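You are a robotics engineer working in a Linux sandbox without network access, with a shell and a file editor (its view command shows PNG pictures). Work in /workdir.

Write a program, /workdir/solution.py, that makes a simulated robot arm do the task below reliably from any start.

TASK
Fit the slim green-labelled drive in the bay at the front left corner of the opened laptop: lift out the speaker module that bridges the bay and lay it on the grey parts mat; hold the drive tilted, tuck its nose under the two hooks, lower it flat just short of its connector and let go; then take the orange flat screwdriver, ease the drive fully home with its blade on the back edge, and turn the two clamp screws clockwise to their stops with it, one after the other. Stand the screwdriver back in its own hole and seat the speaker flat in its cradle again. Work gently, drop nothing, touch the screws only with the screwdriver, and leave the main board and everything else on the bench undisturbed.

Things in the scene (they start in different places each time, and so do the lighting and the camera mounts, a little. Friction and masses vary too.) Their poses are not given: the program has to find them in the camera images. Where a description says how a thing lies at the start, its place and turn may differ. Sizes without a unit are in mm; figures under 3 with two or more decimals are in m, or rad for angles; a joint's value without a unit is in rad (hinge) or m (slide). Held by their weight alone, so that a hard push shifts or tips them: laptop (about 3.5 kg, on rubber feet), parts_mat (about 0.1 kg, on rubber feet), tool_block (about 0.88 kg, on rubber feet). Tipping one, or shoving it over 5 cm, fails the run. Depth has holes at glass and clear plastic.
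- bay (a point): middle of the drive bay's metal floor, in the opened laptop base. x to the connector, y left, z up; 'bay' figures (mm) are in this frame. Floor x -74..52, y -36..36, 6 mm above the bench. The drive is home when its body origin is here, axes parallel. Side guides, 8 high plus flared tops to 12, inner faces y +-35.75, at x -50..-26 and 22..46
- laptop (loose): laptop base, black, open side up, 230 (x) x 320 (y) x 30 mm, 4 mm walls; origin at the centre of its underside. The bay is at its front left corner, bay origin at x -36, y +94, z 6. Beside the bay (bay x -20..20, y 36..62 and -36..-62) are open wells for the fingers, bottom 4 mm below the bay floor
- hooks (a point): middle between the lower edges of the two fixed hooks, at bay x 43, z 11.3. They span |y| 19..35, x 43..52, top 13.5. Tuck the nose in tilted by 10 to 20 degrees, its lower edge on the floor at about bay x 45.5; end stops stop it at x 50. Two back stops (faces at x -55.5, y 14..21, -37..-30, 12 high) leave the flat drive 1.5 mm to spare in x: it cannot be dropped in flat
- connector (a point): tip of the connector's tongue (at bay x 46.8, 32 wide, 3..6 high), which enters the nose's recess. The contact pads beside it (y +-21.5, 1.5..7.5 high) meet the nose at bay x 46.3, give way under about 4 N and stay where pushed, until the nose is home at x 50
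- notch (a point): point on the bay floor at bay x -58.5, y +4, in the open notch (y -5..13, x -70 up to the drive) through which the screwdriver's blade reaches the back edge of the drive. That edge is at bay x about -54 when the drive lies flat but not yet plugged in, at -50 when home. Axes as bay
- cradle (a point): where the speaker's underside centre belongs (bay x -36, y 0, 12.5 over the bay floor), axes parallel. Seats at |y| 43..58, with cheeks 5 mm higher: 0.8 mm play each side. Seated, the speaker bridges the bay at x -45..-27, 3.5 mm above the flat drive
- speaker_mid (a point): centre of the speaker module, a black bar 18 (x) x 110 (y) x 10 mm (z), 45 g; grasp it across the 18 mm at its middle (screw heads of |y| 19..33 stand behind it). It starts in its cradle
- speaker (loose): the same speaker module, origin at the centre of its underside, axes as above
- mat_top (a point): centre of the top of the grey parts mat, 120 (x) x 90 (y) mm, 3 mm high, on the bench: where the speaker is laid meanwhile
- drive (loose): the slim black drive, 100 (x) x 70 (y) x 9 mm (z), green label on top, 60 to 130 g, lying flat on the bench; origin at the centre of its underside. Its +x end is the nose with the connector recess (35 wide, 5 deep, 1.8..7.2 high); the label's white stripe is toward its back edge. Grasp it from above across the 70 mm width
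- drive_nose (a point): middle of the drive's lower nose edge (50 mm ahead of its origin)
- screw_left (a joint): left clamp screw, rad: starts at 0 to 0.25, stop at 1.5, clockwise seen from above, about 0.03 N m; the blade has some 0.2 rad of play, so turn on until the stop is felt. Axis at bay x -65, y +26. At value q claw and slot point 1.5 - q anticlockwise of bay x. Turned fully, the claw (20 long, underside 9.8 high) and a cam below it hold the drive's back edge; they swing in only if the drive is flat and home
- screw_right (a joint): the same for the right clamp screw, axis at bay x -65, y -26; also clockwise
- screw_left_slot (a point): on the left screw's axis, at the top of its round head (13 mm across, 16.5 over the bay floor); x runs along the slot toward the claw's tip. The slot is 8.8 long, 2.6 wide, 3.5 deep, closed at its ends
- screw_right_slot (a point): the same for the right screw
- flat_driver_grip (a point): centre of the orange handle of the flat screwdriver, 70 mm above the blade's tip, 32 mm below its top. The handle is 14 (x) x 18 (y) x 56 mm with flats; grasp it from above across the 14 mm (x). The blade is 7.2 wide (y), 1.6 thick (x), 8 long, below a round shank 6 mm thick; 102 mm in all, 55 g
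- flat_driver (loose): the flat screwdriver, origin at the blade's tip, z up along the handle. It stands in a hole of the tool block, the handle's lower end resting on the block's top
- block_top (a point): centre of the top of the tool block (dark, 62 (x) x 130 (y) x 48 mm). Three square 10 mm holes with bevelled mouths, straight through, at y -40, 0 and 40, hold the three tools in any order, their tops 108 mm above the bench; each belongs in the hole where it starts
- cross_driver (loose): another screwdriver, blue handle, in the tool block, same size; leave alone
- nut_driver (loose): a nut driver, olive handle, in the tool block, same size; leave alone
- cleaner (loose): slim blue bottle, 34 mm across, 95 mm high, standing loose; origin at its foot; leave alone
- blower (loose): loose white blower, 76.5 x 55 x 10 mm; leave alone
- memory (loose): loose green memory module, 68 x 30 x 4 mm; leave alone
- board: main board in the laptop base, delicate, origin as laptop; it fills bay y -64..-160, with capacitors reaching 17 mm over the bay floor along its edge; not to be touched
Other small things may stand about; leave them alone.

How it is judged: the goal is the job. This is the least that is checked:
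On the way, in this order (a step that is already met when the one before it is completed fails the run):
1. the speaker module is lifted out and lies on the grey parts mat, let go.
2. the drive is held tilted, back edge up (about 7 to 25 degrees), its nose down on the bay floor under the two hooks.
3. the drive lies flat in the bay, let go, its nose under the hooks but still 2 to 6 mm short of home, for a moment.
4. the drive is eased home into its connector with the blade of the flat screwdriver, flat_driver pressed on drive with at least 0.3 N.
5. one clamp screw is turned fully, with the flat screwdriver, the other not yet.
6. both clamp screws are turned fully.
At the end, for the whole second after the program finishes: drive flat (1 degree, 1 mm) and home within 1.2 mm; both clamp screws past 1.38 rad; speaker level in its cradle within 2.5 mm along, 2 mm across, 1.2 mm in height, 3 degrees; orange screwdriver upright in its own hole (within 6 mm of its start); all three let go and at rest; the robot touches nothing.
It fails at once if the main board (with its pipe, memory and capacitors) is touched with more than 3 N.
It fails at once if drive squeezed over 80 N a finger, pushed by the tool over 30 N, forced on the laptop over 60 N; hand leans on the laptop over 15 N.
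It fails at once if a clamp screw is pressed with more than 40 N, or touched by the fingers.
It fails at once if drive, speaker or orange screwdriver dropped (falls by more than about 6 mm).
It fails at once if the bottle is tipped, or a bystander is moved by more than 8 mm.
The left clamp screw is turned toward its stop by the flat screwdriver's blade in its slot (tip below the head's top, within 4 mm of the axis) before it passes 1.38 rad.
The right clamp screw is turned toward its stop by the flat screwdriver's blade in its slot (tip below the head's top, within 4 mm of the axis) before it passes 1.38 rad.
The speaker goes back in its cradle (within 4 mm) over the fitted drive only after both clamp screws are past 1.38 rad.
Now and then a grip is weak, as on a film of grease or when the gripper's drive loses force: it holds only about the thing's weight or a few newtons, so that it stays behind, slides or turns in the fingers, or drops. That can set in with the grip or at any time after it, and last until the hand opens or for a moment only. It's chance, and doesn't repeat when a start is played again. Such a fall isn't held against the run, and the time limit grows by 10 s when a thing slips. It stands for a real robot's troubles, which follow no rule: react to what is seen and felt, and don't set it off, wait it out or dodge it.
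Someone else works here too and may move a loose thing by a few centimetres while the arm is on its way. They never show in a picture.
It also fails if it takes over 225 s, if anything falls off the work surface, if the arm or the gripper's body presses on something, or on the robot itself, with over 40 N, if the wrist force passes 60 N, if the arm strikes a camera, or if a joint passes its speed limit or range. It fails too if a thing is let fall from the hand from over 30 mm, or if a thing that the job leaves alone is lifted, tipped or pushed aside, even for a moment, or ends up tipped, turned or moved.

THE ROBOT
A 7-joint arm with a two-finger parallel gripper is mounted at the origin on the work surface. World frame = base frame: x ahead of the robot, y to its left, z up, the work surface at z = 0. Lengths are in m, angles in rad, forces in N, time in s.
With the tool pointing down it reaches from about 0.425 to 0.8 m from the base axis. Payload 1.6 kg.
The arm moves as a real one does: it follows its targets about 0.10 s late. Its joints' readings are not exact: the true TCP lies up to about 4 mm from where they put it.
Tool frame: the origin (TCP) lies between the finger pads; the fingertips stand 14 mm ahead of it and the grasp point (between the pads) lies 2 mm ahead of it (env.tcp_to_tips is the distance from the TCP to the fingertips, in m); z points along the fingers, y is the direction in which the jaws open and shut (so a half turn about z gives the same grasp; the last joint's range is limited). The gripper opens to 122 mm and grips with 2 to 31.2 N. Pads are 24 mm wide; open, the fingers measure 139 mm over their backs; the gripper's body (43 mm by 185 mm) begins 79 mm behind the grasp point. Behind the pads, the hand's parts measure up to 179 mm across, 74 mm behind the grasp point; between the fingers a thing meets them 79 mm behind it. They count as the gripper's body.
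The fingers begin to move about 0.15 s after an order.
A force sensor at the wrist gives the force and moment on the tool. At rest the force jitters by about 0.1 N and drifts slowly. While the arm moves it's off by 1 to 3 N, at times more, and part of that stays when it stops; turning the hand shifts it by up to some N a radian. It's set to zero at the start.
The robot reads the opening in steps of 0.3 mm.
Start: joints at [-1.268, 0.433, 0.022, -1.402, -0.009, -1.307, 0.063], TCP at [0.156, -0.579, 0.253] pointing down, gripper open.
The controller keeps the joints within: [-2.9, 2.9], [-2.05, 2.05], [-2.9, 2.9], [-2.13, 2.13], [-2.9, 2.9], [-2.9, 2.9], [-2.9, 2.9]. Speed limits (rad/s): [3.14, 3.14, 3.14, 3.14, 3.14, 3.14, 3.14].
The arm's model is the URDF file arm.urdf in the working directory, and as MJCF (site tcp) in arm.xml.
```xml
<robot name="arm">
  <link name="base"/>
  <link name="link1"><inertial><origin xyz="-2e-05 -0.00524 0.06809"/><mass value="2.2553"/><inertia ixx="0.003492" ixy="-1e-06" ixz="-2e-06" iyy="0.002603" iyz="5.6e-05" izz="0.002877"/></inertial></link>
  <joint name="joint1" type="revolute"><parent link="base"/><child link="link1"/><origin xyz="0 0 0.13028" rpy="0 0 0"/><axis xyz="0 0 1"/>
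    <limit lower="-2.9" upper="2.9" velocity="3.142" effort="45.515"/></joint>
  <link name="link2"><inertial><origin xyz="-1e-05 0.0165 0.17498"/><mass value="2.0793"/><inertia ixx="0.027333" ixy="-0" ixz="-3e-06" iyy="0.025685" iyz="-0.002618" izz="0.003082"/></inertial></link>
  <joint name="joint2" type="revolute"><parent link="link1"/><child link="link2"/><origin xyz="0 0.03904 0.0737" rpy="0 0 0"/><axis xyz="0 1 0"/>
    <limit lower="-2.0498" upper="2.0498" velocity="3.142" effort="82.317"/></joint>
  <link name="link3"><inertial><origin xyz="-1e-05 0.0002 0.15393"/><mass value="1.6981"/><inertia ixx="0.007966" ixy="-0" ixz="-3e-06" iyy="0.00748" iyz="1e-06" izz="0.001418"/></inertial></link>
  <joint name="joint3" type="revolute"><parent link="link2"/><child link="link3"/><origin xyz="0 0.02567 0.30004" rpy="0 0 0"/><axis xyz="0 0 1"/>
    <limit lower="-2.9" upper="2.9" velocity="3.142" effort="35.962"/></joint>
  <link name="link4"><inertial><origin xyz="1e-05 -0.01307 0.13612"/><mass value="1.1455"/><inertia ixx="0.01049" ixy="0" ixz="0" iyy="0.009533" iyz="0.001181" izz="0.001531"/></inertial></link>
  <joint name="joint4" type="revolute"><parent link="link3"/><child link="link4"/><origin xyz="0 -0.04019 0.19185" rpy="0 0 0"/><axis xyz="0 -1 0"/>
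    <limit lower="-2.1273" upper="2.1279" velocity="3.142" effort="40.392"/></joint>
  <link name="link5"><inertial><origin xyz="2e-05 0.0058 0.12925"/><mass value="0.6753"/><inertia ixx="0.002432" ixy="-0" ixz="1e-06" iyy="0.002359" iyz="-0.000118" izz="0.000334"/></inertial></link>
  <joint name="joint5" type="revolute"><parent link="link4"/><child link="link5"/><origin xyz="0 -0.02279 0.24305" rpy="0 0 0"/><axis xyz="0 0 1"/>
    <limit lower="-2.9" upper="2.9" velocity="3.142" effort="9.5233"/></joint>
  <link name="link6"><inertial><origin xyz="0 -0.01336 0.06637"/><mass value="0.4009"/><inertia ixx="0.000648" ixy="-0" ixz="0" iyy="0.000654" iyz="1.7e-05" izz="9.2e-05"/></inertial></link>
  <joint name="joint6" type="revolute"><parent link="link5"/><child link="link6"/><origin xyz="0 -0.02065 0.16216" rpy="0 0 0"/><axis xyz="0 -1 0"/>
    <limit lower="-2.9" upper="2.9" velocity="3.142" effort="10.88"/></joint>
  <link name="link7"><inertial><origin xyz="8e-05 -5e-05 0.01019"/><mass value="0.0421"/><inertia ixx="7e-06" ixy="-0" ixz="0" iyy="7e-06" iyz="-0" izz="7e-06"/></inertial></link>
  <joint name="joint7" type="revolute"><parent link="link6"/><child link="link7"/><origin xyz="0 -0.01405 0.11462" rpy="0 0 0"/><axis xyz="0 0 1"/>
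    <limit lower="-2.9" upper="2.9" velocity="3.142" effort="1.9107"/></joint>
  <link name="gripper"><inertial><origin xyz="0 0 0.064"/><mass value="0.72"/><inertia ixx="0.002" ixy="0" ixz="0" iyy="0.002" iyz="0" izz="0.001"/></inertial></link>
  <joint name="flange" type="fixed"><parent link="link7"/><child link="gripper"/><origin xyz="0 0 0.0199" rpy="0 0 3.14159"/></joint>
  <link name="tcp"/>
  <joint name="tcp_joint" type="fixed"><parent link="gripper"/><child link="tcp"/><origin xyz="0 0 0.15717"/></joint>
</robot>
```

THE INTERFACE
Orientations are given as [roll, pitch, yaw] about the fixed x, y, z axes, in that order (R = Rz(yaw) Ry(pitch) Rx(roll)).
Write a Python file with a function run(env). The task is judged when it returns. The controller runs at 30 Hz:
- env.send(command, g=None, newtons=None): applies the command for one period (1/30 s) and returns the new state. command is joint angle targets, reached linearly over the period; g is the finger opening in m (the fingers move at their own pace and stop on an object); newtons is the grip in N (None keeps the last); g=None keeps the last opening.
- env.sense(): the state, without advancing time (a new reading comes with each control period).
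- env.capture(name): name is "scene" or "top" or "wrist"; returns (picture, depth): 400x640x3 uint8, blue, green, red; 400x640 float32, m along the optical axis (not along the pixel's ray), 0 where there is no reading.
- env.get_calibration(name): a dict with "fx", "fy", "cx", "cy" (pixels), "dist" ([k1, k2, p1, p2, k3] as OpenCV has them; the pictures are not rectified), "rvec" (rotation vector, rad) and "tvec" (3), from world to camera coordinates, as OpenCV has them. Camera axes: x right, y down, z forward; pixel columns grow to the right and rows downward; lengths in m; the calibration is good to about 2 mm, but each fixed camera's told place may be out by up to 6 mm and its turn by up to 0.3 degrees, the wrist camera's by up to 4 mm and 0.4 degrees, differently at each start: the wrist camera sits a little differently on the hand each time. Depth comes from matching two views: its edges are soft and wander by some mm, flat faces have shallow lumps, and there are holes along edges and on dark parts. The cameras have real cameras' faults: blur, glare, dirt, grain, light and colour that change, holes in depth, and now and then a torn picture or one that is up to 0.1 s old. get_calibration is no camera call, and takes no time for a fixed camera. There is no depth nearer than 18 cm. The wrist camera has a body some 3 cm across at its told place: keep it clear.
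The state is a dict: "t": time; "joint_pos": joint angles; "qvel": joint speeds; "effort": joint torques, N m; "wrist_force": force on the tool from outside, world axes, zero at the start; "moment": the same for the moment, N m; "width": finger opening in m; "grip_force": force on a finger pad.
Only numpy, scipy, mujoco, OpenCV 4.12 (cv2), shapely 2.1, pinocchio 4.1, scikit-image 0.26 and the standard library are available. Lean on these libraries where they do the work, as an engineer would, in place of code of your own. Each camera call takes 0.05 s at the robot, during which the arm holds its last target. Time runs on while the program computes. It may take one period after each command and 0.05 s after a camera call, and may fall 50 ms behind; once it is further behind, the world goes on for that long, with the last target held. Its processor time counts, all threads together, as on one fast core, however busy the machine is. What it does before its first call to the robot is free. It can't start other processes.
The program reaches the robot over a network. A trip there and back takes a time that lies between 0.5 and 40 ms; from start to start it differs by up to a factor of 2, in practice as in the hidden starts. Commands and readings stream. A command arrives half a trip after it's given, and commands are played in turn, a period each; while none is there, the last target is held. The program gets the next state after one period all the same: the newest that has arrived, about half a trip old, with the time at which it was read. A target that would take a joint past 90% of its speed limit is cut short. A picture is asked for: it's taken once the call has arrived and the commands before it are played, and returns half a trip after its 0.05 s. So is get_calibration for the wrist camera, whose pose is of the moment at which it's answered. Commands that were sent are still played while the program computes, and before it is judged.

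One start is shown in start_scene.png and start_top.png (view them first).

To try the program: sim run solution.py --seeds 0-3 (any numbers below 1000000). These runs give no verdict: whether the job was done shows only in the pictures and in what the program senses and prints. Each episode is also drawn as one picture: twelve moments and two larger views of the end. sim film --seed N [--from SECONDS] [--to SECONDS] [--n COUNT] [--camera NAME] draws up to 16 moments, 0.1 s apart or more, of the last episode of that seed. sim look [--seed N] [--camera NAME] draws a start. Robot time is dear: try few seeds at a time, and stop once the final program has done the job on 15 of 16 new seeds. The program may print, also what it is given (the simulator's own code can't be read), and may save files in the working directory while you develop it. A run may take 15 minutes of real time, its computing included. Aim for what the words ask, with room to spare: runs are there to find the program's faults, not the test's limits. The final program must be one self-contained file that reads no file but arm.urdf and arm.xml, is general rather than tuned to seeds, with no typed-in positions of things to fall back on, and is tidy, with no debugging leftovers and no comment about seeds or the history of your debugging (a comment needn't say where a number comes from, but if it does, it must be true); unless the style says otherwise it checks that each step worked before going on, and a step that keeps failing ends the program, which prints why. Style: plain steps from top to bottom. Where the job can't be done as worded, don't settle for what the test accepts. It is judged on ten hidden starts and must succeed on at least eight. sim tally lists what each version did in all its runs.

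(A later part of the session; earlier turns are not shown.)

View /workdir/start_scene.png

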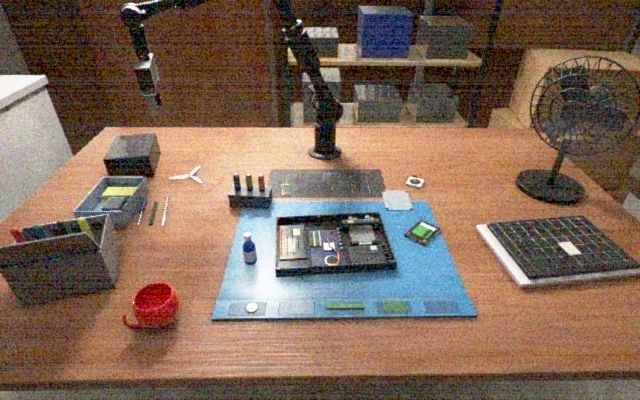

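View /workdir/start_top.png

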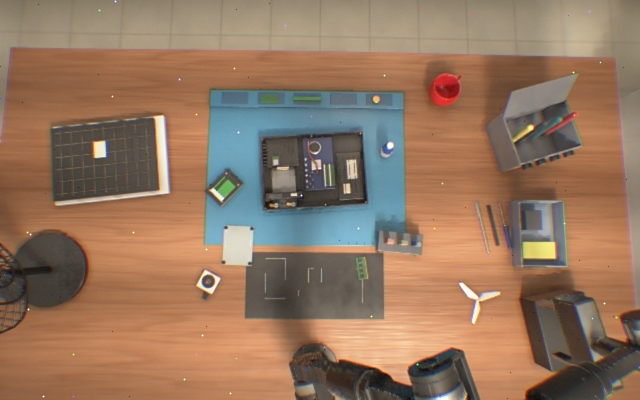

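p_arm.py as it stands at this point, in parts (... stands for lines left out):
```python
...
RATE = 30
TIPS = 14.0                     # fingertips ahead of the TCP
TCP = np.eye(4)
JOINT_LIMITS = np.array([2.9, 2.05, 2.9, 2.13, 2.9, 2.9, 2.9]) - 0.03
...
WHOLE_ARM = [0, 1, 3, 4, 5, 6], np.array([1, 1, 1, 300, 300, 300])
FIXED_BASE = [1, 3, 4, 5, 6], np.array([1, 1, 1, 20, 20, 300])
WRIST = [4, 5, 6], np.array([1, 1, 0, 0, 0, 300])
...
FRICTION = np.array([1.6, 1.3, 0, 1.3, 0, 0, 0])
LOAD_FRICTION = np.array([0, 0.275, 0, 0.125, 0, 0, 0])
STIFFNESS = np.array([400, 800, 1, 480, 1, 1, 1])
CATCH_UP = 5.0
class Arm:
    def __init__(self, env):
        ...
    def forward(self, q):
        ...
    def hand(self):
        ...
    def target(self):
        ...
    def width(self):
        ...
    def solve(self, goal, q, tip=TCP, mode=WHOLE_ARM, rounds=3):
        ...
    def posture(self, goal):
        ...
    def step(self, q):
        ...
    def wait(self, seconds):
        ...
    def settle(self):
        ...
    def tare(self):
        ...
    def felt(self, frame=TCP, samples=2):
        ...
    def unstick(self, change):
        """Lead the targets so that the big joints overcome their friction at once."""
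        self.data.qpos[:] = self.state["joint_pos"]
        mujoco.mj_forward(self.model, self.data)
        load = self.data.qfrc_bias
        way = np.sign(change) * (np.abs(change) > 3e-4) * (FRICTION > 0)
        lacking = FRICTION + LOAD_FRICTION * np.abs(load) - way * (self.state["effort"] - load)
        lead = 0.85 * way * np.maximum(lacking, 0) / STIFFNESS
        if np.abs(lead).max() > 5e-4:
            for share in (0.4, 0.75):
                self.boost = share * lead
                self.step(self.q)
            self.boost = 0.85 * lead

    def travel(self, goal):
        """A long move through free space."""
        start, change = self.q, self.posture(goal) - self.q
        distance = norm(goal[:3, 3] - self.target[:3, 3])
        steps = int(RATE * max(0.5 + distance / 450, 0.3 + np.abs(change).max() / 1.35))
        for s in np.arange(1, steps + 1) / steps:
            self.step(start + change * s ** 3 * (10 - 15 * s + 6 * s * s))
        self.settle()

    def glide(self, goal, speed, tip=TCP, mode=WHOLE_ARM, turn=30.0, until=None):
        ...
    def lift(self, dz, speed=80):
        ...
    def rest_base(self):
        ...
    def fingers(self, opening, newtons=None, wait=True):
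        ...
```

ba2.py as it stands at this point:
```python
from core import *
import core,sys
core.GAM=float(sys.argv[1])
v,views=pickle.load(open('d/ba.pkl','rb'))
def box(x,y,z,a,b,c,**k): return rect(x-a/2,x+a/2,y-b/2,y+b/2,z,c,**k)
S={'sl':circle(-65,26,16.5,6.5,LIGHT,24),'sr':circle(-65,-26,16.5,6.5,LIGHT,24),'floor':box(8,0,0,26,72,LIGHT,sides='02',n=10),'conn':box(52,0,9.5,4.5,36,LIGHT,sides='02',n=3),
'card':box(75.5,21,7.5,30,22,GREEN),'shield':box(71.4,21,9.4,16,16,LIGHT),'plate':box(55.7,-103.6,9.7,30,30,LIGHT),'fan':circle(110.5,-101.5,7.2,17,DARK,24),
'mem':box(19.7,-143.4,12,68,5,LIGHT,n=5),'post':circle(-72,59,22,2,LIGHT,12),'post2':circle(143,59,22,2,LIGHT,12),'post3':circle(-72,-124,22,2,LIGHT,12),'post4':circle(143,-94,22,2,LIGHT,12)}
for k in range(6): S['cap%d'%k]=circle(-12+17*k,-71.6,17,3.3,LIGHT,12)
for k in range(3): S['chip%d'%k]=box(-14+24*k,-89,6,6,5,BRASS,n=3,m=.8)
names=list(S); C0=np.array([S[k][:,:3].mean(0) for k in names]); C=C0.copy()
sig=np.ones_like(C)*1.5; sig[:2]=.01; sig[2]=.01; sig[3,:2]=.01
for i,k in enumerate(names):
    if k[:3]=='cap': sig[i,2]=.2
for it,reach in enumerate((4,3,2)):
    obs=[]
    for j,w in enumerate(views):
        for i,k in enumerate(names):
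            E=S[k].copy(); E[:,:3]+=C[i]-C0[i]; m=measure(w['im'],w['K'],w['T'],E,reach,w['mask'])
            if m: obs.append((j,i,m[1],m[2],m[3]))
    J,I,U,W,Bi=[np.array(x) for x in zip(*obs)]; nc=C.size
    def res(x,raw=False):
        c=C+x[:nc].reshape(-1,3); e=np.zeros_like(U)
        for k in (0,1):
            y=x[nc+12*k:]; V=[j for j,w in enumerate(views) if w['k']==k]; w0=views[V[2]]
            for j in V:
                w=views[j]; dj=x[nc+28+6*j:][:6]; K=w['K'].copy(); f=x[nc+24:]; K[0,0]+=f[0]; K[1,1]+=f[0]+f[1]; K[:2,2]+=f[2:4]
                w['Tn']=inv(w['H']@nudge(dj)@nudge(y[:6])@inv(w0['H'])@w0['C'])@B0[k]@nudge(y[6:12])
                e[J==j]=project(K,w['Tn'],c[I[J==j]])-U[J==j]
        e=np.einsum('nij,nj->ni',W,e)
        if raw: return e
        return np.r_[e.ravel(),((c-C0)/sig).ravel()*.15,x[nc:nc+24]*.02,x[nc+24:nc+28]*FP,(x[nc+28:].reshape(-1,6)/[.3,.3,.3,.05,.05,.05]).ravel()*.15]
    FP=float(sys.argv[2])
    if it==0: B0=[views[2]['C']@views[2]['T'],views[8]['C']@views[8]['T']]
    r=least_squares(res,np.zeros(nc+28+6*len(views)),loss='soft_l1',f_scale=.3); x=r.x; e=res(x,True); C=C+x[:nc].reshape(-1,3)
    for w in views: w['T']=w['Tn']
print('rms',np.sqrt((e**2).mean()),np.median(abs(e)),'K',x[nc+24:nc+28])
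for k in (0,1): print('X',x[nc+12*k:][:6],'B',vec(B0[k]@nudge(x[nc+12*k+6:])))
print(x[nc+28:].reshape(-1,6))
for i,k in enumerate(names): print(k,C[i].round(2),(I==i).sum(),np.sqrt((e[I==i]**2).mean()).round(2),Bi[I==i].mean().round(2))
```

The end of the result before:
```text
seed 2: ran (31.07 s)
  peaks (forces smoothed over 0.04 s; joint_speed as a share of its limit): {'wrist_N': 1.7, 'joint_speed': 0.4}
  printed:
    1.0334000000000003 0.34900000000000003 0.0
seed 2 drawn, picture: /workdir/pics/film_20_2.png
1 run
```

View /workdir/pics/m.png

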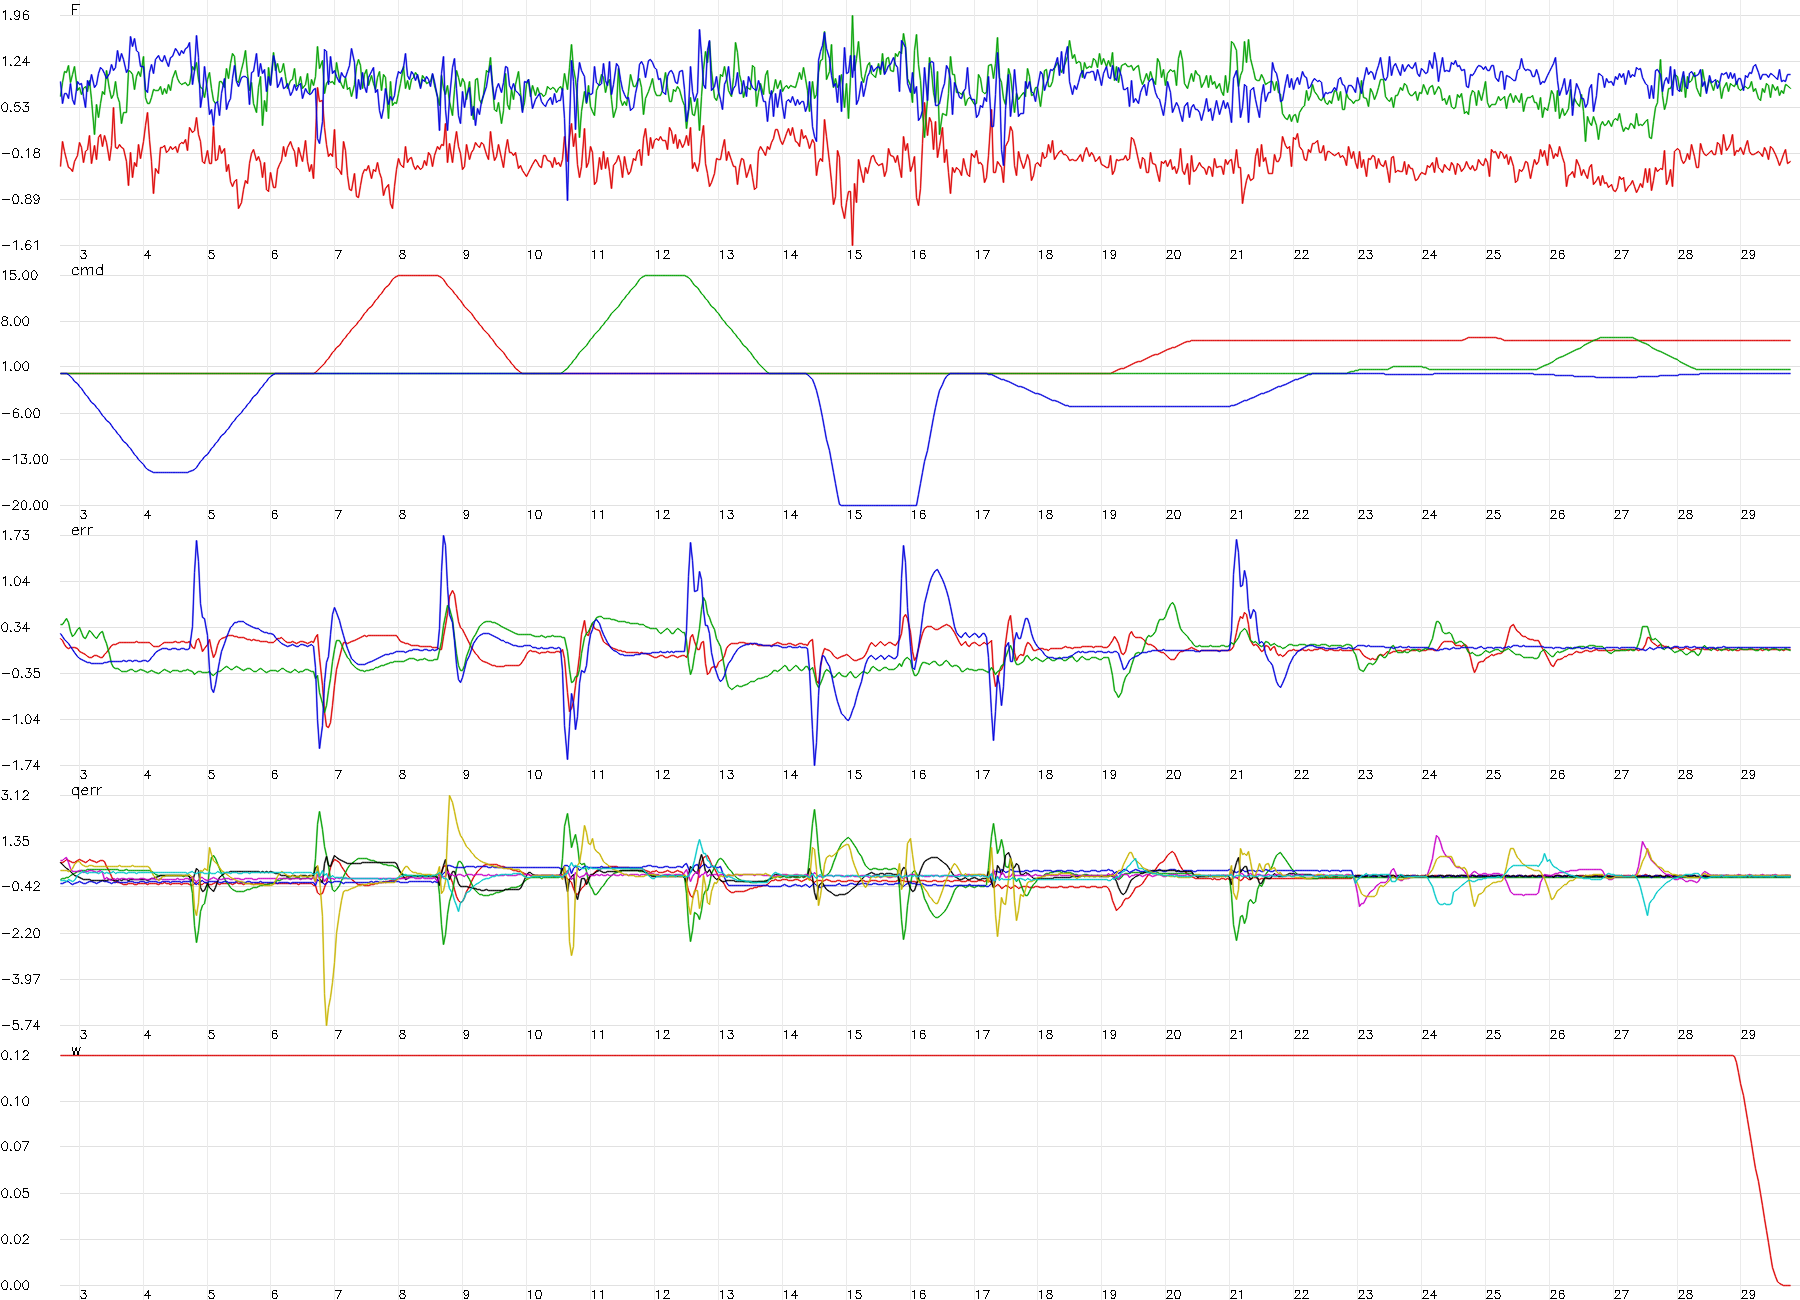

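```bash
cd /workdir; python3 - <<'E'
s=open('p_arm.py').read()
a=s.index("        lead = 0.85 * way"); b=s.index("    def travel")
s=s[:a]+'''        lead = way * np.maximum(lacking, 0) / STIFFNESS
        if np.abs(lead).max() > 1e-3:
            for share in (0.25, 0.25, 0.2, 0.13, 0.07):
                self.boost = self.boost + share * lead
                self.step(self.q)

'''+s[b:]
open('p_arm.py','w').write(s)
E
cat > p_vis.py <<'E'
# ---------------------------------------------------------------- what things look like

# Weights of blue, green and red that make a mark stand out from its surroundings.
LIGHT = np.float32([1, 1, 1]) / 3
GREEN = np.float32([-0.5, 1, -0.5])
BRASS = np.float32([-1, 0, 1])
ORANGE = np.float32([-0.5, -0.5, 1])


def disc(x, y, z, radius, colour, count=16):
    """A round mark: points on its outline, their outward normals, and its colour."""
    angles = np.linspace(0, 2 * np.pi, count, endpoint=False)
    normals = np.c_[np.cos(angles), np.sin(angles), 0 * angles]
    return [x, y, z] + radius * normals, normals, colour


def patch(x, y, z, length, width, colour, sides="xy", count=6):
    """A rectangular mark, or only its two sides that face along x or along y."""
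    points, normals = [], []
    for side in sides:
        out, along = np.eye(3)[[0, 1] if side == "x" else [1, 0]]
        half, run = np.array([length, width] if side == "x" else [width, length]) / 2
        for sign in (-1, 1):
            for s in np.linspace(-0.75, 0.75, count):
                points.append([x, y, z] + sign * half * out + s * run * along)
                normals.append(sign * out)
    return np.array(points), np.array(normals), colour


# Marks in each thing's own frame (the laptop's in the bay frame). Sizes that the task does
# not give were measured in wrist pictures.
SCREWS = {"left": (-65, 26), "right": (-65, -26)}
HEAD_TOP = 16.5
HEADS = [disc(x, y, HEAD_TOP, 6.5, LIGHT, 24) for x, y in SCREWS.values()]
LAPTOP_MARKS = HEADS + [
    patch(76, 21, 7, 30, 22, GREEN), patch(72, 21, 9, 16, 16, LIGHT),
    patch(56, -104, 10, 30, 30, LIGHT), patch(20, -144, 12.3, 68, 5, LIGHT),
    disc(111, -102, 8, 17, -LIGHT, 24), patch(52, 0, 10, 4, 36, LIGHT, "y", 3),
    *[disc(x, y, 21.7, 2, LIGHT, 12) for x, y in ((-72, 59), (144, 59), (144, -94))],
    *[disc(x, -72, 17, 3.3, LIGHT, 12) for x in range(-12, 74, 17)],
    *[patch(x, -90.1, 6.5, 6, 5, BRASS, count=3) for x in (-14, 10, 34)]]
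DRIVE_MARKS = [
    *[disc(x, y, 9.2, 3.2, LIGHT) for x in (-36, 36) for y in (-26.5, 26.5)],
    patch(1, -8, 9.2, 50, 32, GREEN), patch(1, 22, 9.2, 50, 4, GREEN),
    patch(-30, 0, 9.3, 12, 48, LIGHT, "x"),
    *[patch(x, -8, 9.2, 12, 32, GREEN, "y") for x in (-16, 18)]]
SPEAKER_MARKS = [
    patch(0, -30.8, 10.2, 9, 19, LIGHT), patch(0, 26, 10.2, 12, 40, LIGHT),
    *[patch(0, y, 10.3, 10, 1.2, -LIGHT, "y", 5) for y in np.arange(6) * 6.5 + 9.6]]
MAT_MARKS = [disc(x, y, 3, 5.5, -LIGHT) for x in (-53, 53) for y in (-39.7, 39.7)]
CAP_MARKS = [disc(0, 0, 102, 6.4, -ORANGE, 24)]

# Sketches for the coarse search: rectangles (x from, to, y from, to, value), the outermost first.
BLACK, WHITE, STEEL = (60, 60, 60), (210, 210, 210), (150, 150, 150)
NAVY, LEAF = (125, 80, 75), (90, 155, 85)
LAPTOP_SKETCH = [
    (-79, 151, -254, 66, BLACK), (-20, 43, -36, 36, STEEL), (47, 54, -18, 18, WHITE),
    (61, 91, 10, 32, LEAF), (64, 80, 13, 29, WHITE), (-22, 142, -154, -65, NAVY),
    (41, 71, -119, -89, WHITE), (-14, 54, -158, -126, LEAF), (-14, 54, -131, -126, WHITE),
    (-14, 54, -146, -141, WHITE), (8, 66, -218, -190, STEEL), (-36, -6, -196, -176, STEEL),
    (-71, -59, 20, 32, WHITE), (-71, -59, -32, -20, WHITE)]
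DRIVE_SKETCH = [(-50, 50, -35, 35, BLACK), (-38, 26, -24, 8, LEAF), (-38, 26, 20, 24, LEAF),
                (-36, -24, -24, 24, WHITE)]
SPEAKER_SKETCH = [(-13, 13, -59, 59, STEEL), (-9, 9, -55, 55, BLACK), (-6, 6, 6, 46, (85, 85, 85)),
                  (-4.5, 4.5, -40.3, -21.3, WHITE)]
MAT_SKETCH = [(-72, 72, -57, 57, 0), (-60, 60, -45, 45, 1),
              *[(x - 5, x + 5, y - 5, y + 5, 0) for x in (-53, 53) for y in (-40, 40)]]
BLOCK_SKETCH = [(-50, 50, -85, 85, 0), (-31, 31, -65, 65, 48), (-8, 8, -50, 50, 65)]
HANDLE_SKETCH = [(-13, 13, -14, 14, 0), (-7, 7, -9, 9, 1), (-6.2, 6.2, -2.5, 2.5, 0),
                 (-2.5, 2.5, -6.2, 6.2, 0), (-4.9, 4.9, -4.9, 4.9, 0)]

# Boxes round the things, as far as they hide what lies behind them.
SPEAKER_BOX = (-10, 10), (-56, 56), (0, 10)
DRIVE_BOX = (-51, 51), (-36, 36), (0, 9)
HANDLE_BOX = (-8, 8), (-10, 10), (42, 102)
SHANK_BOX = (-3.6, 3.6), (-4, 4), (0, 42)


def tones(image):
    """Brightness and two stretched colour differences."""
    return cv2.transform(image, np.float32([LIGHT, 2 * GREEN, -0.7 * BRASS]))


def paint(sketch, pitch):
    x0, x1, y0, y1, ground = sketch[0]
    size = int((x1 - x0) / pitch), int((y1 - y0) / pitch)
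    x, y = np.meshgrid(*[low + (np.arange(4 * n) + 0.5) * pitch / 4 for low, n in zip((x0, y0), size)])
    image = np.zeros(x.shape + (np.size(ground),), np.float32)
    for x0, x1, y0, y1, value in sketch:
        image[(x >= x0) & (x <= x1) & (y >= y0) & (y <= y1)] = value
    image = cv2.resize(image, size, interpolation=cv2.INTER_AREA)
    return tones(image) if image.ndim == 3 else image


# ---------------------------------------------------------------- pictures

def camera_pose(calibration):
    return inv(pose(*1000 * np.ravel(calibration["tvec"]), *np.degrees(np.ravel(calibration["rvec"]))))


def middle(a, b, c):
    return np.maximum(np.minimum(a, b), np.minimum(np.maximum(a, b), c))


class View:
    """An undistorted picture, the median of three so that a torn or stale one drops out."""

    def __init__(self, frames, calibration, camera, hand=None):
        c = calibration
        self.K = np.array([[c["fx"], 0, c["cx"]], [0, c["fy"], c["cy"]], [0, 0, 1]])
        self.camera, self.hand = camera, hand
        image = middle(*[frame[0] for frame in frames])
        smooth = cv2.medianBlur(image, 3)
        image = np.where(cv2.absdiff(image, smooth) > 45, smooth, image)
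        maps = cv2.initUndistortRectifyMap(self.K, np.asarray(c["dist"]), None, self.K,
                                           image.shape[1::-1], cv2.CV_32FC1)
        self.image = cv2.remap(image, *maps, cv2.INTER_CUBIC).astype(np.float32)
        self.depth = 1000 * cv2.remap(middle(*[frame[1] for frame in frames]), *maps, cv2.INTER_NEAREST)
        self.hidden = np.zeros(image.shape[:2], np.uint8)

    def project(self, T, points):
        seen = apply(inv(self.camera) @ T, points)
        return seen[..., :2] / np.maximum(seen[..., 2:], 1) * self.K.diagonal()[:2] + self.K[:2, 2]

    def hide(self, T, box):
        corners = np.reshape(np.meshgrid(*box), (3, -1)).T
        cv2.fillConvexPoly(self.hidden, cv2.convexHull(self.project(T, corners).astype(np.int32)), 1)

    def sample(self, pixels, image=None):
        return cv2.remap(self.image if image is None else image, pixels.astype(np.float32), None,
                         cv2.INTER_LINEAR, borderMode=cv2.BORDER_REPLICATE)

    def visible(self, pixels):
        inside = (pixels > 8).all(1) & (pixels < np.array(self.hidden.shape[::-1]) - 8).all(1)
        return inside & (self.sample(pixels[None], self.hidden)[0] == 0)

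    def tones(self):
        image = tones(self.image)
        image[self.hidden > 0] = np.median(image[::8, ::8], axis=(0, 1))
        return image

    def greyness(self):
        blue, green, red = cv2.split(self.image)
        least, most = np.minimum(np.minimum(blue, green), red), np.maximum(np.maximum(blue, green), red)
        return 100 * least / (most + 20) + 0.25 * self.image @ LIGHT

    def heights(self):
        rows, columns = np.indices(self.depth.shape)
        a, b, c = self.camera[2, :3] @ inv(self.K)
        z = (a * columns + b * rows + c) * self.depth + self.camera[2, 3]
        z = np.where((self.depth > 0) & (self.hidden == 0), np.clip(z, 0, 70), 0)
        return cv2.medianBlur(z.astype(np.float32), 3)

    def search(self, layer, sketch, z, around, span, yaws, pitch, absolute=False):
        """The best places for a sketch lying at height z: (score, pose), best first."""
        template = paint(sketch, pitch)
        x0, x1, y0, y1 = sketch[0][:4]
        half = span + np.hypot(max(-x0, x1), max(-y0, y1))
        axis = np.arange(-half, half, pitch)
        x, y = np.meshgrid(axis, axis)
        plan = self.sample(self.project(around, np.dstack([x, y, np.full_like(x, z)])), layer)
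        plan += np.random.default_rng(0).normal(0, 1, plan.shape).astype(np.float32)  # no flat spots
        found = []
        for yaw in yaws:
            turn = cv2.getRotationMatrix2D((half / pitch, half / pitch), float(yaw), 1)
            turned = cv2.warpAffine(plan, turn, x.shape, borderMode=cv2.BORDER_REPLICATE)
            if absolute:
                scores = 1 - cv2.matchTemplate(turned, template, cv2.TM_SQDIFF) / (template.var() * template.size)
            else:
                scores = cv2.matchTemplate(turned, template, cv2.TM_CCOEFF_NORMED)
            for _ in range(3):
                _, score, _, (i, j) = cv2.minMaxLoc(scores)
                cv2.circle(scores, (i, j), int(40 / pitch), -9, -1)
                found.append((score, around @ pose(yaw=yaw) @ pose(axis[i] - x0 - pitch / 2, axis[j] - y0 - pitch / 2)))
        best = []
        for score, T in sorted(found, key=lambda item: -item[0]):
            if all(norm(T[:2, 3] - other[:2, 3]) > 40 for _, other in best):
                best.append((score, T))
        return best

    def spot(self, mark, T, reach):
        """Find a mark within `reach` pixels of where T puts it: (centre, its pixel, weight) or None.

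        The outline is fitted with a shift and a swelling, since bright marks bloom.
        """
        points, normals, colour = mark
        pixels = self.project(T, points)
        keep = self.visible(pixels)
        if keep.mean() < 0.6:
            return None
        along = (self.project(T, points + 0.1 * np.cross([0, 0, 1], normals)) - pixels)[keep]
        along /= norm(along, axis=1)[:, None]
        pixels, out = pixels[keep], along @ [[0, 1], [-1, 0]]
        axis = np.arange(-reach, reach + 1.0)
        trials = np.reshape(np.meshgrid(axis, axis, [0, 1.0]), (3, -1)).T
        at = pixels + trials[:, None, :2] + trials[:, None, 2:] * out
        steps = (self.sample(at - 1.2 * out) - self.sample(at + 1.2 * out)) @ colour
        shift = trials[np.argmax((np.sign(steps) * np.sqrt(np.abs(steps))).sum(1))]
        design, across = np.c_[out, np.ones(len(out))], np.arange(-3.5, 3.6, 0.5)
        for _ in range(2):
            at = (pixels + shift[:2] + shift[2] * out)[:, None] + across[:, None] * out[:, None]
            profiles = sum(self.sample(at + s * along[:, None]) for s in (-0.8, 0, 0.8)) / 3
            contrast = (profiles[:, :5].mean(1) - profiles[:, -5:].mean(1)) @ colour
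            linear = (profiles / 255) ** 2.2 @ colour
            slopes = np.maximum(linear[:, :-2] - linear[:, 2:], 0)
            slopes = np.maximum(slopes - 0.3 * slopes.max(1)[:, None], 0) + 1e-12
            offsets = slopes @ across[1:-1] / slopes.sum(1)
            weights = trust = np.clip((contrast - 2) / 12, 0, 1)
            for _ in range(5):
                normal = design.T @ (design * weights[:, None]) + np.diag([0.01, 0.01, 0.3])
                change = np.linalg.solve(normal, design.T @ (weights * offsets) - [0, 0, 0.3 * shift[2]])
                weights = trust / (1 + ((offsets - design @ change) / 0.35) ** 2)
            shift = shift + change
        if weights.mean() < 0.35:
            return None
        normal = normal[:2, :2] - np.outer(normal[:2, 2], normal[2, :2]) / normal[2, 2]
        centre = points.mean(0)
        return centre, self.project(T, centre) + shift[:2], np.linalg.cholesky(normal / (4 + len(out) / 4)).T

    def spots(self, marks, T, reach):
        found = [spot for spot in (self.spot(mark, T, reach) for mark in marks) if spot]
        return [np.array(column) for column in zip(*found)]

    def misfit(self, T, spots):
        centres, pixels, weights = spots
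        return np.einsum("nij,nj->ni", weights, self.project(T, centres) - pixels)

    def fit(self, marks, guess, doubt, reach=6):
        """The pose near the guess that explains the marks, and how many agree with it.

        `doubt` is how far each of the six numbers of the guess may be off.
        """
        x = np.zeros(6)
        for radius in (reach, 3, 2):
            spots = self.spots(marks, guess @ pose(*x), radius)
            if not spots:
                return guess, 0
            x = least_squares(
                lambda x: np.r_[self.misfit(guess @ pose(*x), spots).ravel(), 0.12 * x / doubt], x,
                loss=robust(2 * len(spots[0])), f_scale=0.15 * radius, ftol=1e-4, max_nfev=20).x
        T = guess @ pose(*x)
        return T, int((norm(self.misfit(T, spots), axis=1) < 0.6).sum())


def robust(count):
    """A loss for least_squares: Cauchy for the first `count` residuals, squares for the rest."""
    def loss(z):
        soft = np.array([np.log1p(z), 1 / (1 + z), -1 / (1 + z) ** 2])
        return np.where(np.arange(len(z)) < count, soft, [z, np.ones_like(z), np.zeros_like(z)])
    return loss


E
cat > p_job.py <<'E'
# ---------------------------------------------------------------- the job

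BAY_FLOOR = 6.0
CRADLE = pose(-36, 0, 12.5)
NOSE = pose(x=50)
LYING = np.array([10, 10, 2, 0.15, 0.15, 5])        # doubt about a thing that lies level
HELD = np.array([3, 3, 1, 1, 1, 2])


class Job:
    def __init__(self, env):
        self.env = env
        self.arm = Arm(env)
        self.lens = env.get_calibration("wrist")
        self.mount = inv(self.arm.hand) @ camera_pose(self.lens)
        self.overviews = []
        self.bay = self.mat = self.speaker = self.drive = self.block = self.hole = None

    def say(self, text):
        print(f"{self.arm.state['t']:6.1f} s  {text}")

    def look(self):
        frames = [self.env.capture("wrist") for _ in range(3)]
        self.arm.step(self.arm.q)
        hand = self.arm.hand
        view = View(frames, self.lens, hand @ self.mount, hand)
        gap = self.arm.width / 2
        for side in (-1, 1):
            view.hide(hand, ((-14, 14), (side * (gap - 1), side * (gap + 12)), (-80, TIPS + 2)))
        return view

    def survey(self):
        self.overviews = []
        for name in ("top", "scene"):
            lens = self.env.get_calibration(name)
            self.overviews.append(View([self.env.capture(name) for _ in range(3)], lens, camera_pose(lens)))

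    def candidates(self, layer, sketch, z, yaws, pitch, least, absolute=False):
        """Places within reach where the fixed cameras see a thing."""
        for view in self.overviews:
            found = view.search(layer(view), sketch, z, pose(x=450), 560, yaws, pitch, absolute)
            yield from [T for score, T in found if score > least and 330 < norm(T[:2, 3]) < 850][:2]

    def find_bay(self):
        for guess in self.candidates(View.tones, LAPTOP_SKETCH, 14, range(0, 360, 6), 6, 0.3):
            self.arm.travel(guess @ above(-20, -20, 190, 0))
            self.bay = raised(guess, BAY_FLOOR)
            if self.search_bay(self.look()):
                return
        raise Failed("the laptop was not found")

    def search_bay(self, view):
        for _, guess in view.search(view.tones(), LAPTOP_SKETCH, 9, self.bay, 60, np.arange(-18, 19, 1.5), 2)[:2]:
            bay, count = view.fit(LAPTOP_MARKS, guess, LYING * [1, 1, 1, 3, 3, 1])
            self.say(f"search bay {parts(bay).round(2)} {count}")
            if count >= 6:
                self.bay = bay
                return True
        return False

    def see_bay(self, view):
        bay, count = view.fit(LAPTOP_MARKS, self.bay, np.array([3, 3, 1, 0.08, 0.08, 0.5]), 5)
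        self.say(f"  bay {parts(inv(self.bay) @ bay).round(2)} {count}")
        if count >= 5:
            self.bay = bay
        elif not self.search_bay(view):
            raise Failed("the bay is not to be seen")

    def calibrate(self):
        arm = self.arm
        for attempt in range(2):
            views = []
            for yaw in (90, 0, -90):
                if views:
                    arm.travel(arm.target @ pose(yaw=90))
                else:
                    arm.travel(self.bay @ above(-15, -10, 105, yaw))
                view = self.look()
                if not self.search_bay(view):
                    raise Failed("the bay is not to be seen")
                views.append((view, view.spots(LAPTOP_MARKS, self.bay, 2)))

            def misfits(x):
                for view, spots in views:
                    view.camera = view.hand @ pose(*x[:6]) @ self.mount
                    yield view.misfit(self.bay @ pose(*x[6:]), spots).ravel()
                yield 0.12 * x[:6] / [4, 4, 0.01, 0.4, 0.4, 0.01]

            count = sum(2 * len(spots[0]) for _, spots in views)
            x = least_squares(lambda x: np.concatenate(list(misfits(x))), np.zeros(12)).x
            result = least_squares(lambda x: np.concatenate(list(misfits(x))), x, loss=robust(count), f_scale=0.3)
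            self.say(f"calibrated {result.x.round(2)} {np.median(np.abs(result.fun)):.2f}")
            if np.median(np.abs(result.fun)) < 0.3:
                self.mount = pose(*result.x[:6]) @ self.mount
                self.bay = self.bay @ pose(*result.x[6:])
                return
        raise Failed("the wrist camera could not be calibrated")

    def touch_down(self, depth, newtons=1.5, speed=5, mode=FIXED_BASE):
        """Go down by at most `depth`. True if something was met."""
        arm = self.arm
        arm.wait(0.1)
        arm.tare()
        return arm.glide(raised(arm.target, -depth), speed, mode=mode, until=lambda: arm.felt()[2] > newtons)

    def gauge_fingertips(self):
        arm = self.arm
        arm.fingers(0, 10, wait=False)
        arm.glide(self.bay @ above(-36, 0, 22.5 + TIPS + 25, -90), 90)
        self.see_bay(self.look())
        arm.glide(self.bay @ above(-36, 0, 22.5 + TIPS + 6, -90), 40)
        if not self.touch_down(12):
            raise Failed("the speaker is not in its cradle")
        error = (inv(self.bay) @ arm.hand)[2, 3] - TIPS - 22.5
        self.say(f"fingertips {error:.2f} F {arm.felt().round(1)}")
        self.mount = pose(z=-error) @ self.mount
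        self.bay = raised(self.bay, error)
        arm.lift(15, 40)

    def grasp(self, goal, width, newtons):
        arm = self.arm
        arm.glide(raised(goal, 8), 60)
        arm.tare()
        if arm.glide(goal, 15, until=lambda: arm.felt()[2] > 2.5):
            self.say("met something")
        arm.tare()
        arm.fingers(0, newtons)
        self.say(f"grasp {arm.width:.1f} {arm.state['grip_force']:.1f} F {arm.felt().round(2)}")
        if abs(arm.width - width) > 2.5:
            raise Slipped("the fingers closed on nothing")
        arm.held_width = arm.width

    def see_held(self, view, marks, grip, name):
        T, count = view.fit(marks, view.hand @ grip, HELD)
        new = inv(view.hand) @ T
        self.say(f"  {name} in hand {parts(inv(grip) @ new).round(2)} {count}")
        return new

    def run(self):
        arm = self.arm
        self.survey()
        self.find_bay()
        self.calibrate()
        self.gauge_fingertips()
        # speaker
        arm.fingers(25)
        view = self.look()
        self.see_bay(view)
        speaker, count = view.fit(SPEAKER_MARKS, self.bay @ CRADLE, np.array([1, 1, 0.05, 0.02, 0.02, 0.3]))
        self.say(f"speaker {parts(inv(self.bay @ CRADLE) @ speaker).round(2)} {count}")
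        self.grasp(speaker @ above(z=TIPS + 2.5, yaw=-90), 18, 15)
        grip = inv(arm.hand) @ speaker
        arm.lift(8, 15)
        arm.lift(45)
        grip = self.see_held(self.look(), SPEAKER_MARKS, grip, "speaker")
        mat = next(self.candidates(View.greyness, MAT_SKETCH, 3, np.arange(-90, 90, 7.5), 4, 0.6))
        arm.travel(mat @ above(z=80))
        view = self.look()
        grip = self.see_held(view, SPEAKER_MARKS, grip, "speaker")
        score, mat = view.search(view.greyness(), MAT_SKETCH, 3, mat, 60, range(-30, 31, 3), 1.5)[0]
        mat, count = view.fit(MAT_MARKS, mat, LYING)
        self.say(f"mat {parts(mat).round(2)} {score:.2f} {count}")
        spot = level(mat, mat[2, 3] + 3) @ pose(yaw=90)
        arm.glide(raised(spot, 4), 60, grip)
        met = self.touch_down(8)
        self.say(f"laid {met} {parts(inv(spot) @ arm.hand @ grip).round(2)} F {arm.felt().round(1)}")
        arm.fingers(30)
        speaker = arm.hand @ grip
        arm.lift(60)
        arm.fingers(90, wait=False)
        new, count = self.look().fit(SPEAKER_MARKS, speaker, LYING)
        self.say(f"speaker on mat {parts(inv(speaker) @ new).round(2)} {count}")
        speaker = new
        # drive
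        drive = next(self.candidates(View.tones, DRIVE_SKETCH, 9, range(0, 360, 12), 4, 0.55))
        arm.travel(drive @ above(z=90))
        view = self.look()
        score, drive = view.search(view.tones(), DRIVE_SKETCH, 9, drive, 60, range(-30, 31, 3), 1.2)[0]
        drive, count = view.fit(DRIVE_MARKS, drive, LYING * [1, 1, 1, 3, 3, 1])
        self.say(f"drive {parts(drive).round(2)} {score:.2f} {count}")
        arm.travel(level(drive, drive[2, 3]) @ above(z=45))
        drive, count = self.look().fit(DRIVE_MARKS, drive, LYING)
        self.say(f"drive {parts(drive).round(2)} {count}")
        self.grasp(level(drive, drive[2, 3]) @ above(z=TIPS + 1.3), 70, 28)
        grip = inv(arm.hand) @ drive
        grip = self.see_held(self.look(), DRIVE_MARKS, grip, "drive")
        arm.lift(70)
        grip = self.see_held(self.look(), DRIVE_MARKS, grip, "drive")
        arm.travel(self.bay @ pose(30, 0, 50, pitch=24) @ inv(grip @ NOSE))
        arm.tare()
        for x, z, tilt, speed in ((None,) * 4, (35, 16, 22, 40), (38.5, 3, 19, 15), (39.5, 0.3, 17.5, 5), (44.8, 0.1, 13, 5), (45.8, 0.1, 7, 5), (46.3, 0.1, 1.5, 5)):
            if x:
                arm.glide(self.bay @ pose(x, 0, z, pitch=tilt), speed, grip @ NOSE, turn=5)
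            view = self.look()
            grip = self.see_held(view, DRIVE_MARKS, grip, "drive")
            view.hide(view.hand @ grip, DRIVE_BOX)
            self.see_bay(view)
            self.say(f"nose {parts(inv(self.bay) @ arm.hand @ grip @ NOSE).round(2)} F {arm.felt(self.bay, 6).round(2)}")
        arm.glide(self.bay @ pose(46.3, 0, 0.1), 5, grip @ NOSE, turn=4)
        self.say(f"flat F {arm.felt(self.bay, 6).round(2)}")
        arm.fingers(82)
        arm.lift(60)
        view = self.look()
        self.see_bay(view)
        drive, count = view.fit(DRIVE_MARKS, self.bay @ pose(x=-4), HELD)
        self.say(f"drive in bay {parts(inv(self.bay) @ drive).round(2)} {count}")
        # screwdriver
        arm.lift(110, 150)
        arm.fingers(122, wait=False)
        block = next(self.candidates(View.heights, BLOCK_SKETCH, 48, np.arange(-90, 90, 7.5), 5, 0.3, True))
        arm.travel(block @ above(0, 50, 200, -90))
        view = self.look()
        score, block = view.search(view.heights(), BLOCK_SKETCH, 48, block, 60, range(-30, 31, 3), 2, True)[0]
        grid = np.dstack([*np.meshgrid(np.arange(-12, 13), np.arange(-12, 13)), np.full((25, 25), 95)])
        orange = [(view.sample(view.project(block @ pose(y=y), grid)) @ [0, -1, 1]).mean() for y in (-40, 0, 40)]
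        self.say(f"block {parts(block).round(1)} {score:.2f} {np.round(orange)}")
        tool = block @ pose(y=40 * (np.argmax(orange) - 1), z=6)
        arm.travel(tool @ above(0, 72, 135, -90))
        view = self.look()
        score, tool = view.search(view.image @ ORANGE, HANDLE_SKETCH, 99, tool, 10, range(-30, 31, 2), 0.5)[0]
        tool, count = view.fit(CAP_MARKS, tool, np.array([5, 5, 0.01, 0.01, 0.01, 0.01]))
        self.say(f"tool {parts(inv(block) @ tool).round(1)} {score:.2f} {count}")
        arm.fingers(40, wait=False)
        arm.glide(tool @ above(0, 0, 130, -90), 100)
        self.look()
        self.grasp(tool @ above(0, 0, 64, -90), 14, 31)
        grip = inv(arm.hand) @ tool
        self.look()
        arm.lift(50, 50)
        self.look()
        arm.lift(75)
        self.look()
        grip = grip @ pose(yaw=180)
        for x, y, z, yaw in ((-58.5, 4, 120, 0), (-58.5, 4, 30, 0), (-58.5, 4, 16, 0), (-65, 26, 22, -10), (-65, 26, 19, -10), (-65, -26, 22, -10)):
            goal = self.bay @ pose(x, y, z, yaw=yaw)
            arm.travel(goal @ inv(grip)) if z > 100 else arm.glide(goal, 60, grip)
            view = self.look()
            view.hide(view.hand @ grip, HANDLE_BOX)
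            view.hide(view.hand @ grip, SHANK_BOX)
            self.see_bay(view)
        self.grip = grip


def run(env):
    try:
        Job(env).run()
    except Failed as failure:
        print("Stopped:", failure)
E
cat > p_dev.py <<'E'

# ---- development harness
import pickle, traceback, time
np.set_printoptions(suppress=True,linewidth=200)
_run=run
def run(env):
    log=[]; views=[]; jobs=[]
    tag='%.4f'%env.get_calibration('top')['tvec'][1]; print('TAG',tag)
    st=Arm.step; lk=Job.look; ini=Job.__init__
    def step(s,q):
        try: st(s,q)
        finally: log.append((q.copy(),s.state,s.opening))
    def look(s):
        v=lk(s); views.append(dict(t=s.arm.state['t'],image=v.image.astype(np.uint8),depth=v.depth.astype(np.float16),K=v.K,camera=v.camera,hand=v.hand,width=s.arm.width,**{k:getattr(s,k,None) for k in ('bay','grip','drive','speaker','mat','block','hole')})); return v
    def init(s,e): ini(s,e); jobs.append(s)
    Arm.step=step; Job.look=look; Job.__init__=init
    try: _run(env)
    except Exception: print(traceback.format_exc())
    pickle.dump((log,views,{k:getattr(jobs[0],k,None) for k in ('mount','grip','bay')}),open(f'd/r_{tag}.pkl','wb'))
E
cat > mk.sh <<'E'
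cd /workdir; cat p_head.py p_arm.py p_vis.py p_job.py > solution.py; cat solution.py p_dev.py > dev.py
E
sh mk.sh; cat > t0.py <<'E'
from solution import *; import pickle,glob
for f in sorted(glob.glob('d/p0_*'))+[l.split()[1] for l in open('d/p3.txt')]:
    o=pickle.load(open(f,'rb')); s=''
    for cam in ('top','scene'):
        c,fr=o[cam]; v=View(fr,c,camera_pose(c)); r=[x for x in v.search(v.heights(), BLOCK_SKETCH, 48, pose(x=450),560,np.arange(-90, 90, 7.5), 5, True) if 330<norm(x[1][:2,3])<850]
        s+=' | %.2f/%.2f %s'%(r[0][0],r[1][0] if len(r)>1 else -9,parts(r[0][1])[[0,1,5]].round())
    print(s)
E
python3 t0.py
```

```text
 | 0.81/0.23 [ 555. -434.   15.] | 0.29/0.24 [ 590. -434.   30.]
 | 0.84/0.26 [ 389. -358.  -38.] | 0.43/0.27 [488. 145.  -7.]
 | 0.86/0.31 [ 504. -301.    0.] | 0.33/0.29 [ 512. -290.    7.]
 | 0.80/0.29 [ 401. -399.  -38.] | 0.38/0.26 [509. -11.   0.]
 | 0.83/0.23 [ 447. -330.  -23.] | 0.34/0.25 [517. 172.  -7.]
 | 0.82/0.27 [ 464. -423.    7.] | 0.39/0.30 [524.  54.   0.]
 | 0.87/0.23 [ 485. -426.   15.] | 0.31/0.26 [ 507. -416.   23.]
 | 0.87/0.22 [ 585. -353.   15.] | 0.35/0.28 [474.  89.   0.]
 | 0.83/0.32 [ 464. -351.    0.] | 0.30/0.24 [ 484. -345.    7.]
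 | 0.86/0.21 [ 534. -306.    0.] | 0.28/0.26 [ 545. -302.   15.]
 | 0.90/0.26 [ 402. -260.    7.] | 0.30/0.29 [575. 534.  15.]
 | 0.79/0.30 [ 408. -411.  -23.] | 0.31/0.26 [490.   4.  -7.]
 | 0.85/0.28 [ 439. -431.    0.] | 0.33/0.21 [ 465. -427.   15.]
 | 0.79/0.22 [ 458. -338.    7.] | 0.30/0.28 [576. 530.   7.]
 | 0.74/0.32 [ 537. -389.  -23.] | 0.29/0.22 [ 339. -624.  -68.]
 | 0.81/0.26 [ 564. -226.    0.] | 0.27/0.25 [580. 515.  15.]
```

```bash
cd /workdir; sed -i 's/7.5), 5, 0.3, True/7.5), 5, 0.5, True/' p_job.py; sh mk.sh; sim run dev.py --seeds 1
```

```text
seed 1: ran (82.83 s, 2.7 s of it while the program computed)
  peaks (forces smoothed over 0.04 s; joint_speed as a share of its limit): {'wrist_N': 4.14, 'joint_speed': 0.7}
  printed:
    TAG 0.4968
       3.7 s  search bay [561.37 203.96   5.9    0.37  -0.08   5.89] 18
       6.4 s  search bay [561.82 200.32   5.66   0.28  -0.14   5.82] 17
       8.7 s  search bay [561.36 203.7    5.8    0.45  -0.01   5.97] 17
      11.1 s  search bay [564.8  204.07   6.11   0.6   -0.28   5.81] 14
      11.1 s  calibrated [ 1.36  1.53 -0.   -0.09  0.16  0.   -1.72 -1.68 -0.14 -0.1   0.11  0.06] 0.11
      13.1 s    bay [-0.22 -0.21  0.1  -0.1   0.06 -0.02] 16
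      15.8 s  fingertips 0.33 F [-0.4 -0.2  3.2  0.   0.  -0. ]
      17.6 s    bay [-0.02 -0.05 -0.18 -0.05 -0.03  0.  ] 14
      17.6 s  speaker [ 0.09  0.71 -0.02 -0.    0.   -0.12] 7
      20.0 s  grasp 17.8 15.0 F [-0.2   0.02  0.05  0.01 -0.    0.  ]
      22.5 s    speaker in hand [-0.29  0.67 -1.18  0.13 -0.    0.2 ] 8
      24.9 s    speaker in hand [ 0.56  0.46 -0.68  0.48  0.01 -0.88] 7
      24.9 s  mat [527.52 358.88   0.21  -0.    -0.    -1.38] 0.53 2
      28.3 s  laid True [-0.02 -0.04 -1.97  0.02  0.03 -0.05] F [0.4 0.2 2.9 0.  0.1 0. ]
      30.6 s  speaker on mat [ 0.88 -1.26  2.25  0.06  0.    1.28] 8
      33.5 s  drive [370.68 373.42  -0.32   0.64   0.35 -93.18] 0.92 9
      35.2 s  drive [370.73 373.3   -0.5    0.77   0.4  -93.23] 9
      37.6 s  grasp 69.8 28.0 F [ 0.28  0.1   0.02  0.   -0.02 -0.  ]
      37.8 s    drive in hand [ 0.04 -0.43 -0.25  0.26  0.45  0.03] 8
      39.7 s    drive in hand [-0.09 -0.03 -0.14 -0.11 -0.13 -0.01] 8
      42.4 s    drive in hand [-0.22  0.11 -0.13 -0.13  0.27  0.08] 8
      42.4 s    bay [-0.36  0.02 -0.88 -0.02 -0.05  0.02] 13
      42.4 s  nose [30.31 -0.82 50.57 -0.09 24.32  0.04] F [-0.04 -0.05  0.02  0.   -0.   -0.  ]
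      44.2 s    drive in hand [ 0.04  0.01  0.14 -0.04  0.02  0.03] 8
      44.2 s    bay [-0.11 -0.08  0.05 -0.01 -0.05  0.01] 13
      44.2 s  nose [35.27  0.12 16.05 -0.02 22.06  0.03] F [ 0.22 -0.37 -0.07 -0.    0.03 -0.  ]
      45.9 s    drive in hand [ 0.   -0.    0.04 -0.1  -0.06  0.04] 8
      45.9 s    bay [ 0.   -0.04 -0.   -0.03 -0.06 -0.01] 13
      45.9 s  nose [38.57  0.09  3.11 -0.06 18.99  0.08] F [ 0.09 -0.19  0.06 -0.01  0.06  0.01]
      47.1 s    drive in hand [-0.   -0.01 -0.05 -0.01  0.01 -0.03] 8
      47.1 s    bay [-0.03 -0.06 -0.02 -0.03  0.01  0.02] 12
      47.1 s  nose [39.52  0.06  0.31  0.02 17.5  -0.03] F [-0.22 -0.4   0.22 -0.01  0.08 -0.  ]
      48.7 s    drive in hand [-0.06  0.03 -0.03  0.11  0.01 -0.01] 9
      48.7 s    bay [ 0.14  0.    0.03 -0.02 -0.03 -0.04] 13
      48.7 s  nose [44.26 -0.02 -0.05  0.12 13.08 -0.05] F [-0.61 -0.09  0.99 -0.02  0.25 -0.  ]
      50.7 s    drive in hand [-0.41 -0.02 -0.38 -0.14 -0.09  0.05] 8
      50.7 s    bay [ 0.05  0.01  0.37  0.09  0.15 -0.04] 15
      50.7 s  nose [45.05  0.   -0.31 -0.25  6.81  0.08] F [-1.22 -0.17  1.42 -0.03  0.31 -0.01]
      52.4 s    drive in hand [-0.18  0.   -0.19  0.03 -0.43  0.02] 8
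      52.4 s    bay [ 0.1  -0.11 -0.07 -0.09 -0.06 -0.  ] 13
      52.4 s  nose [45.82  0.04  0.24  0.11  1.16  0.02] F [-1.48 -0.23  1.05 -0.05  0.41  0.  ]
      53.2 s  flat F [-1.44  0.02  1.58 -0.04  0.39  0.01]
      55.5 s    bay [ 0.19  0.34  0.24  0.07 -0.03  0.05] 17
      55.5 s  drive in bay [-4.16  0.05 -0.45  0.17  1.08 -0.05] 9
      59.6 s  block [ 567.2 -445.1    0.     0.     0.    18. ] 0.95 [-8. -6. 10.]
      61.3 s  tool [-1.  40.9  6.   0.  -0.   4. ] 0.87 1
      66.6 s  grasp 14.0 31.0 F [ 0.08  0.38  0.17  0.    0.01 -0.  ]
      73.2 s    bay [ 0.59  0.19  0.24  0.07 -0.01 -0.05] 17
      75.6 s    bay [-0.31 -0.36 -0.04 -0.05 -0.01  0.02] 12
      76.6 s    bay [ 0.11 -0.17 -0.03  0.04  0.13 -0.04] 14
      78.3 s    bay [-0.27  0.22 -0.16  0.06 -0.03 -0.  ] 14
      79.2 s    bay [-0.05 -0.21 -0.43  0.   -0.01 -0.02] 13
      81.5 s    bay [ 0.49 -0.04  0.81 -0.03  0.09  0.02] 18
seed 1 drawn, picture: /workdir/pics/film_21_1.png
1 run
```

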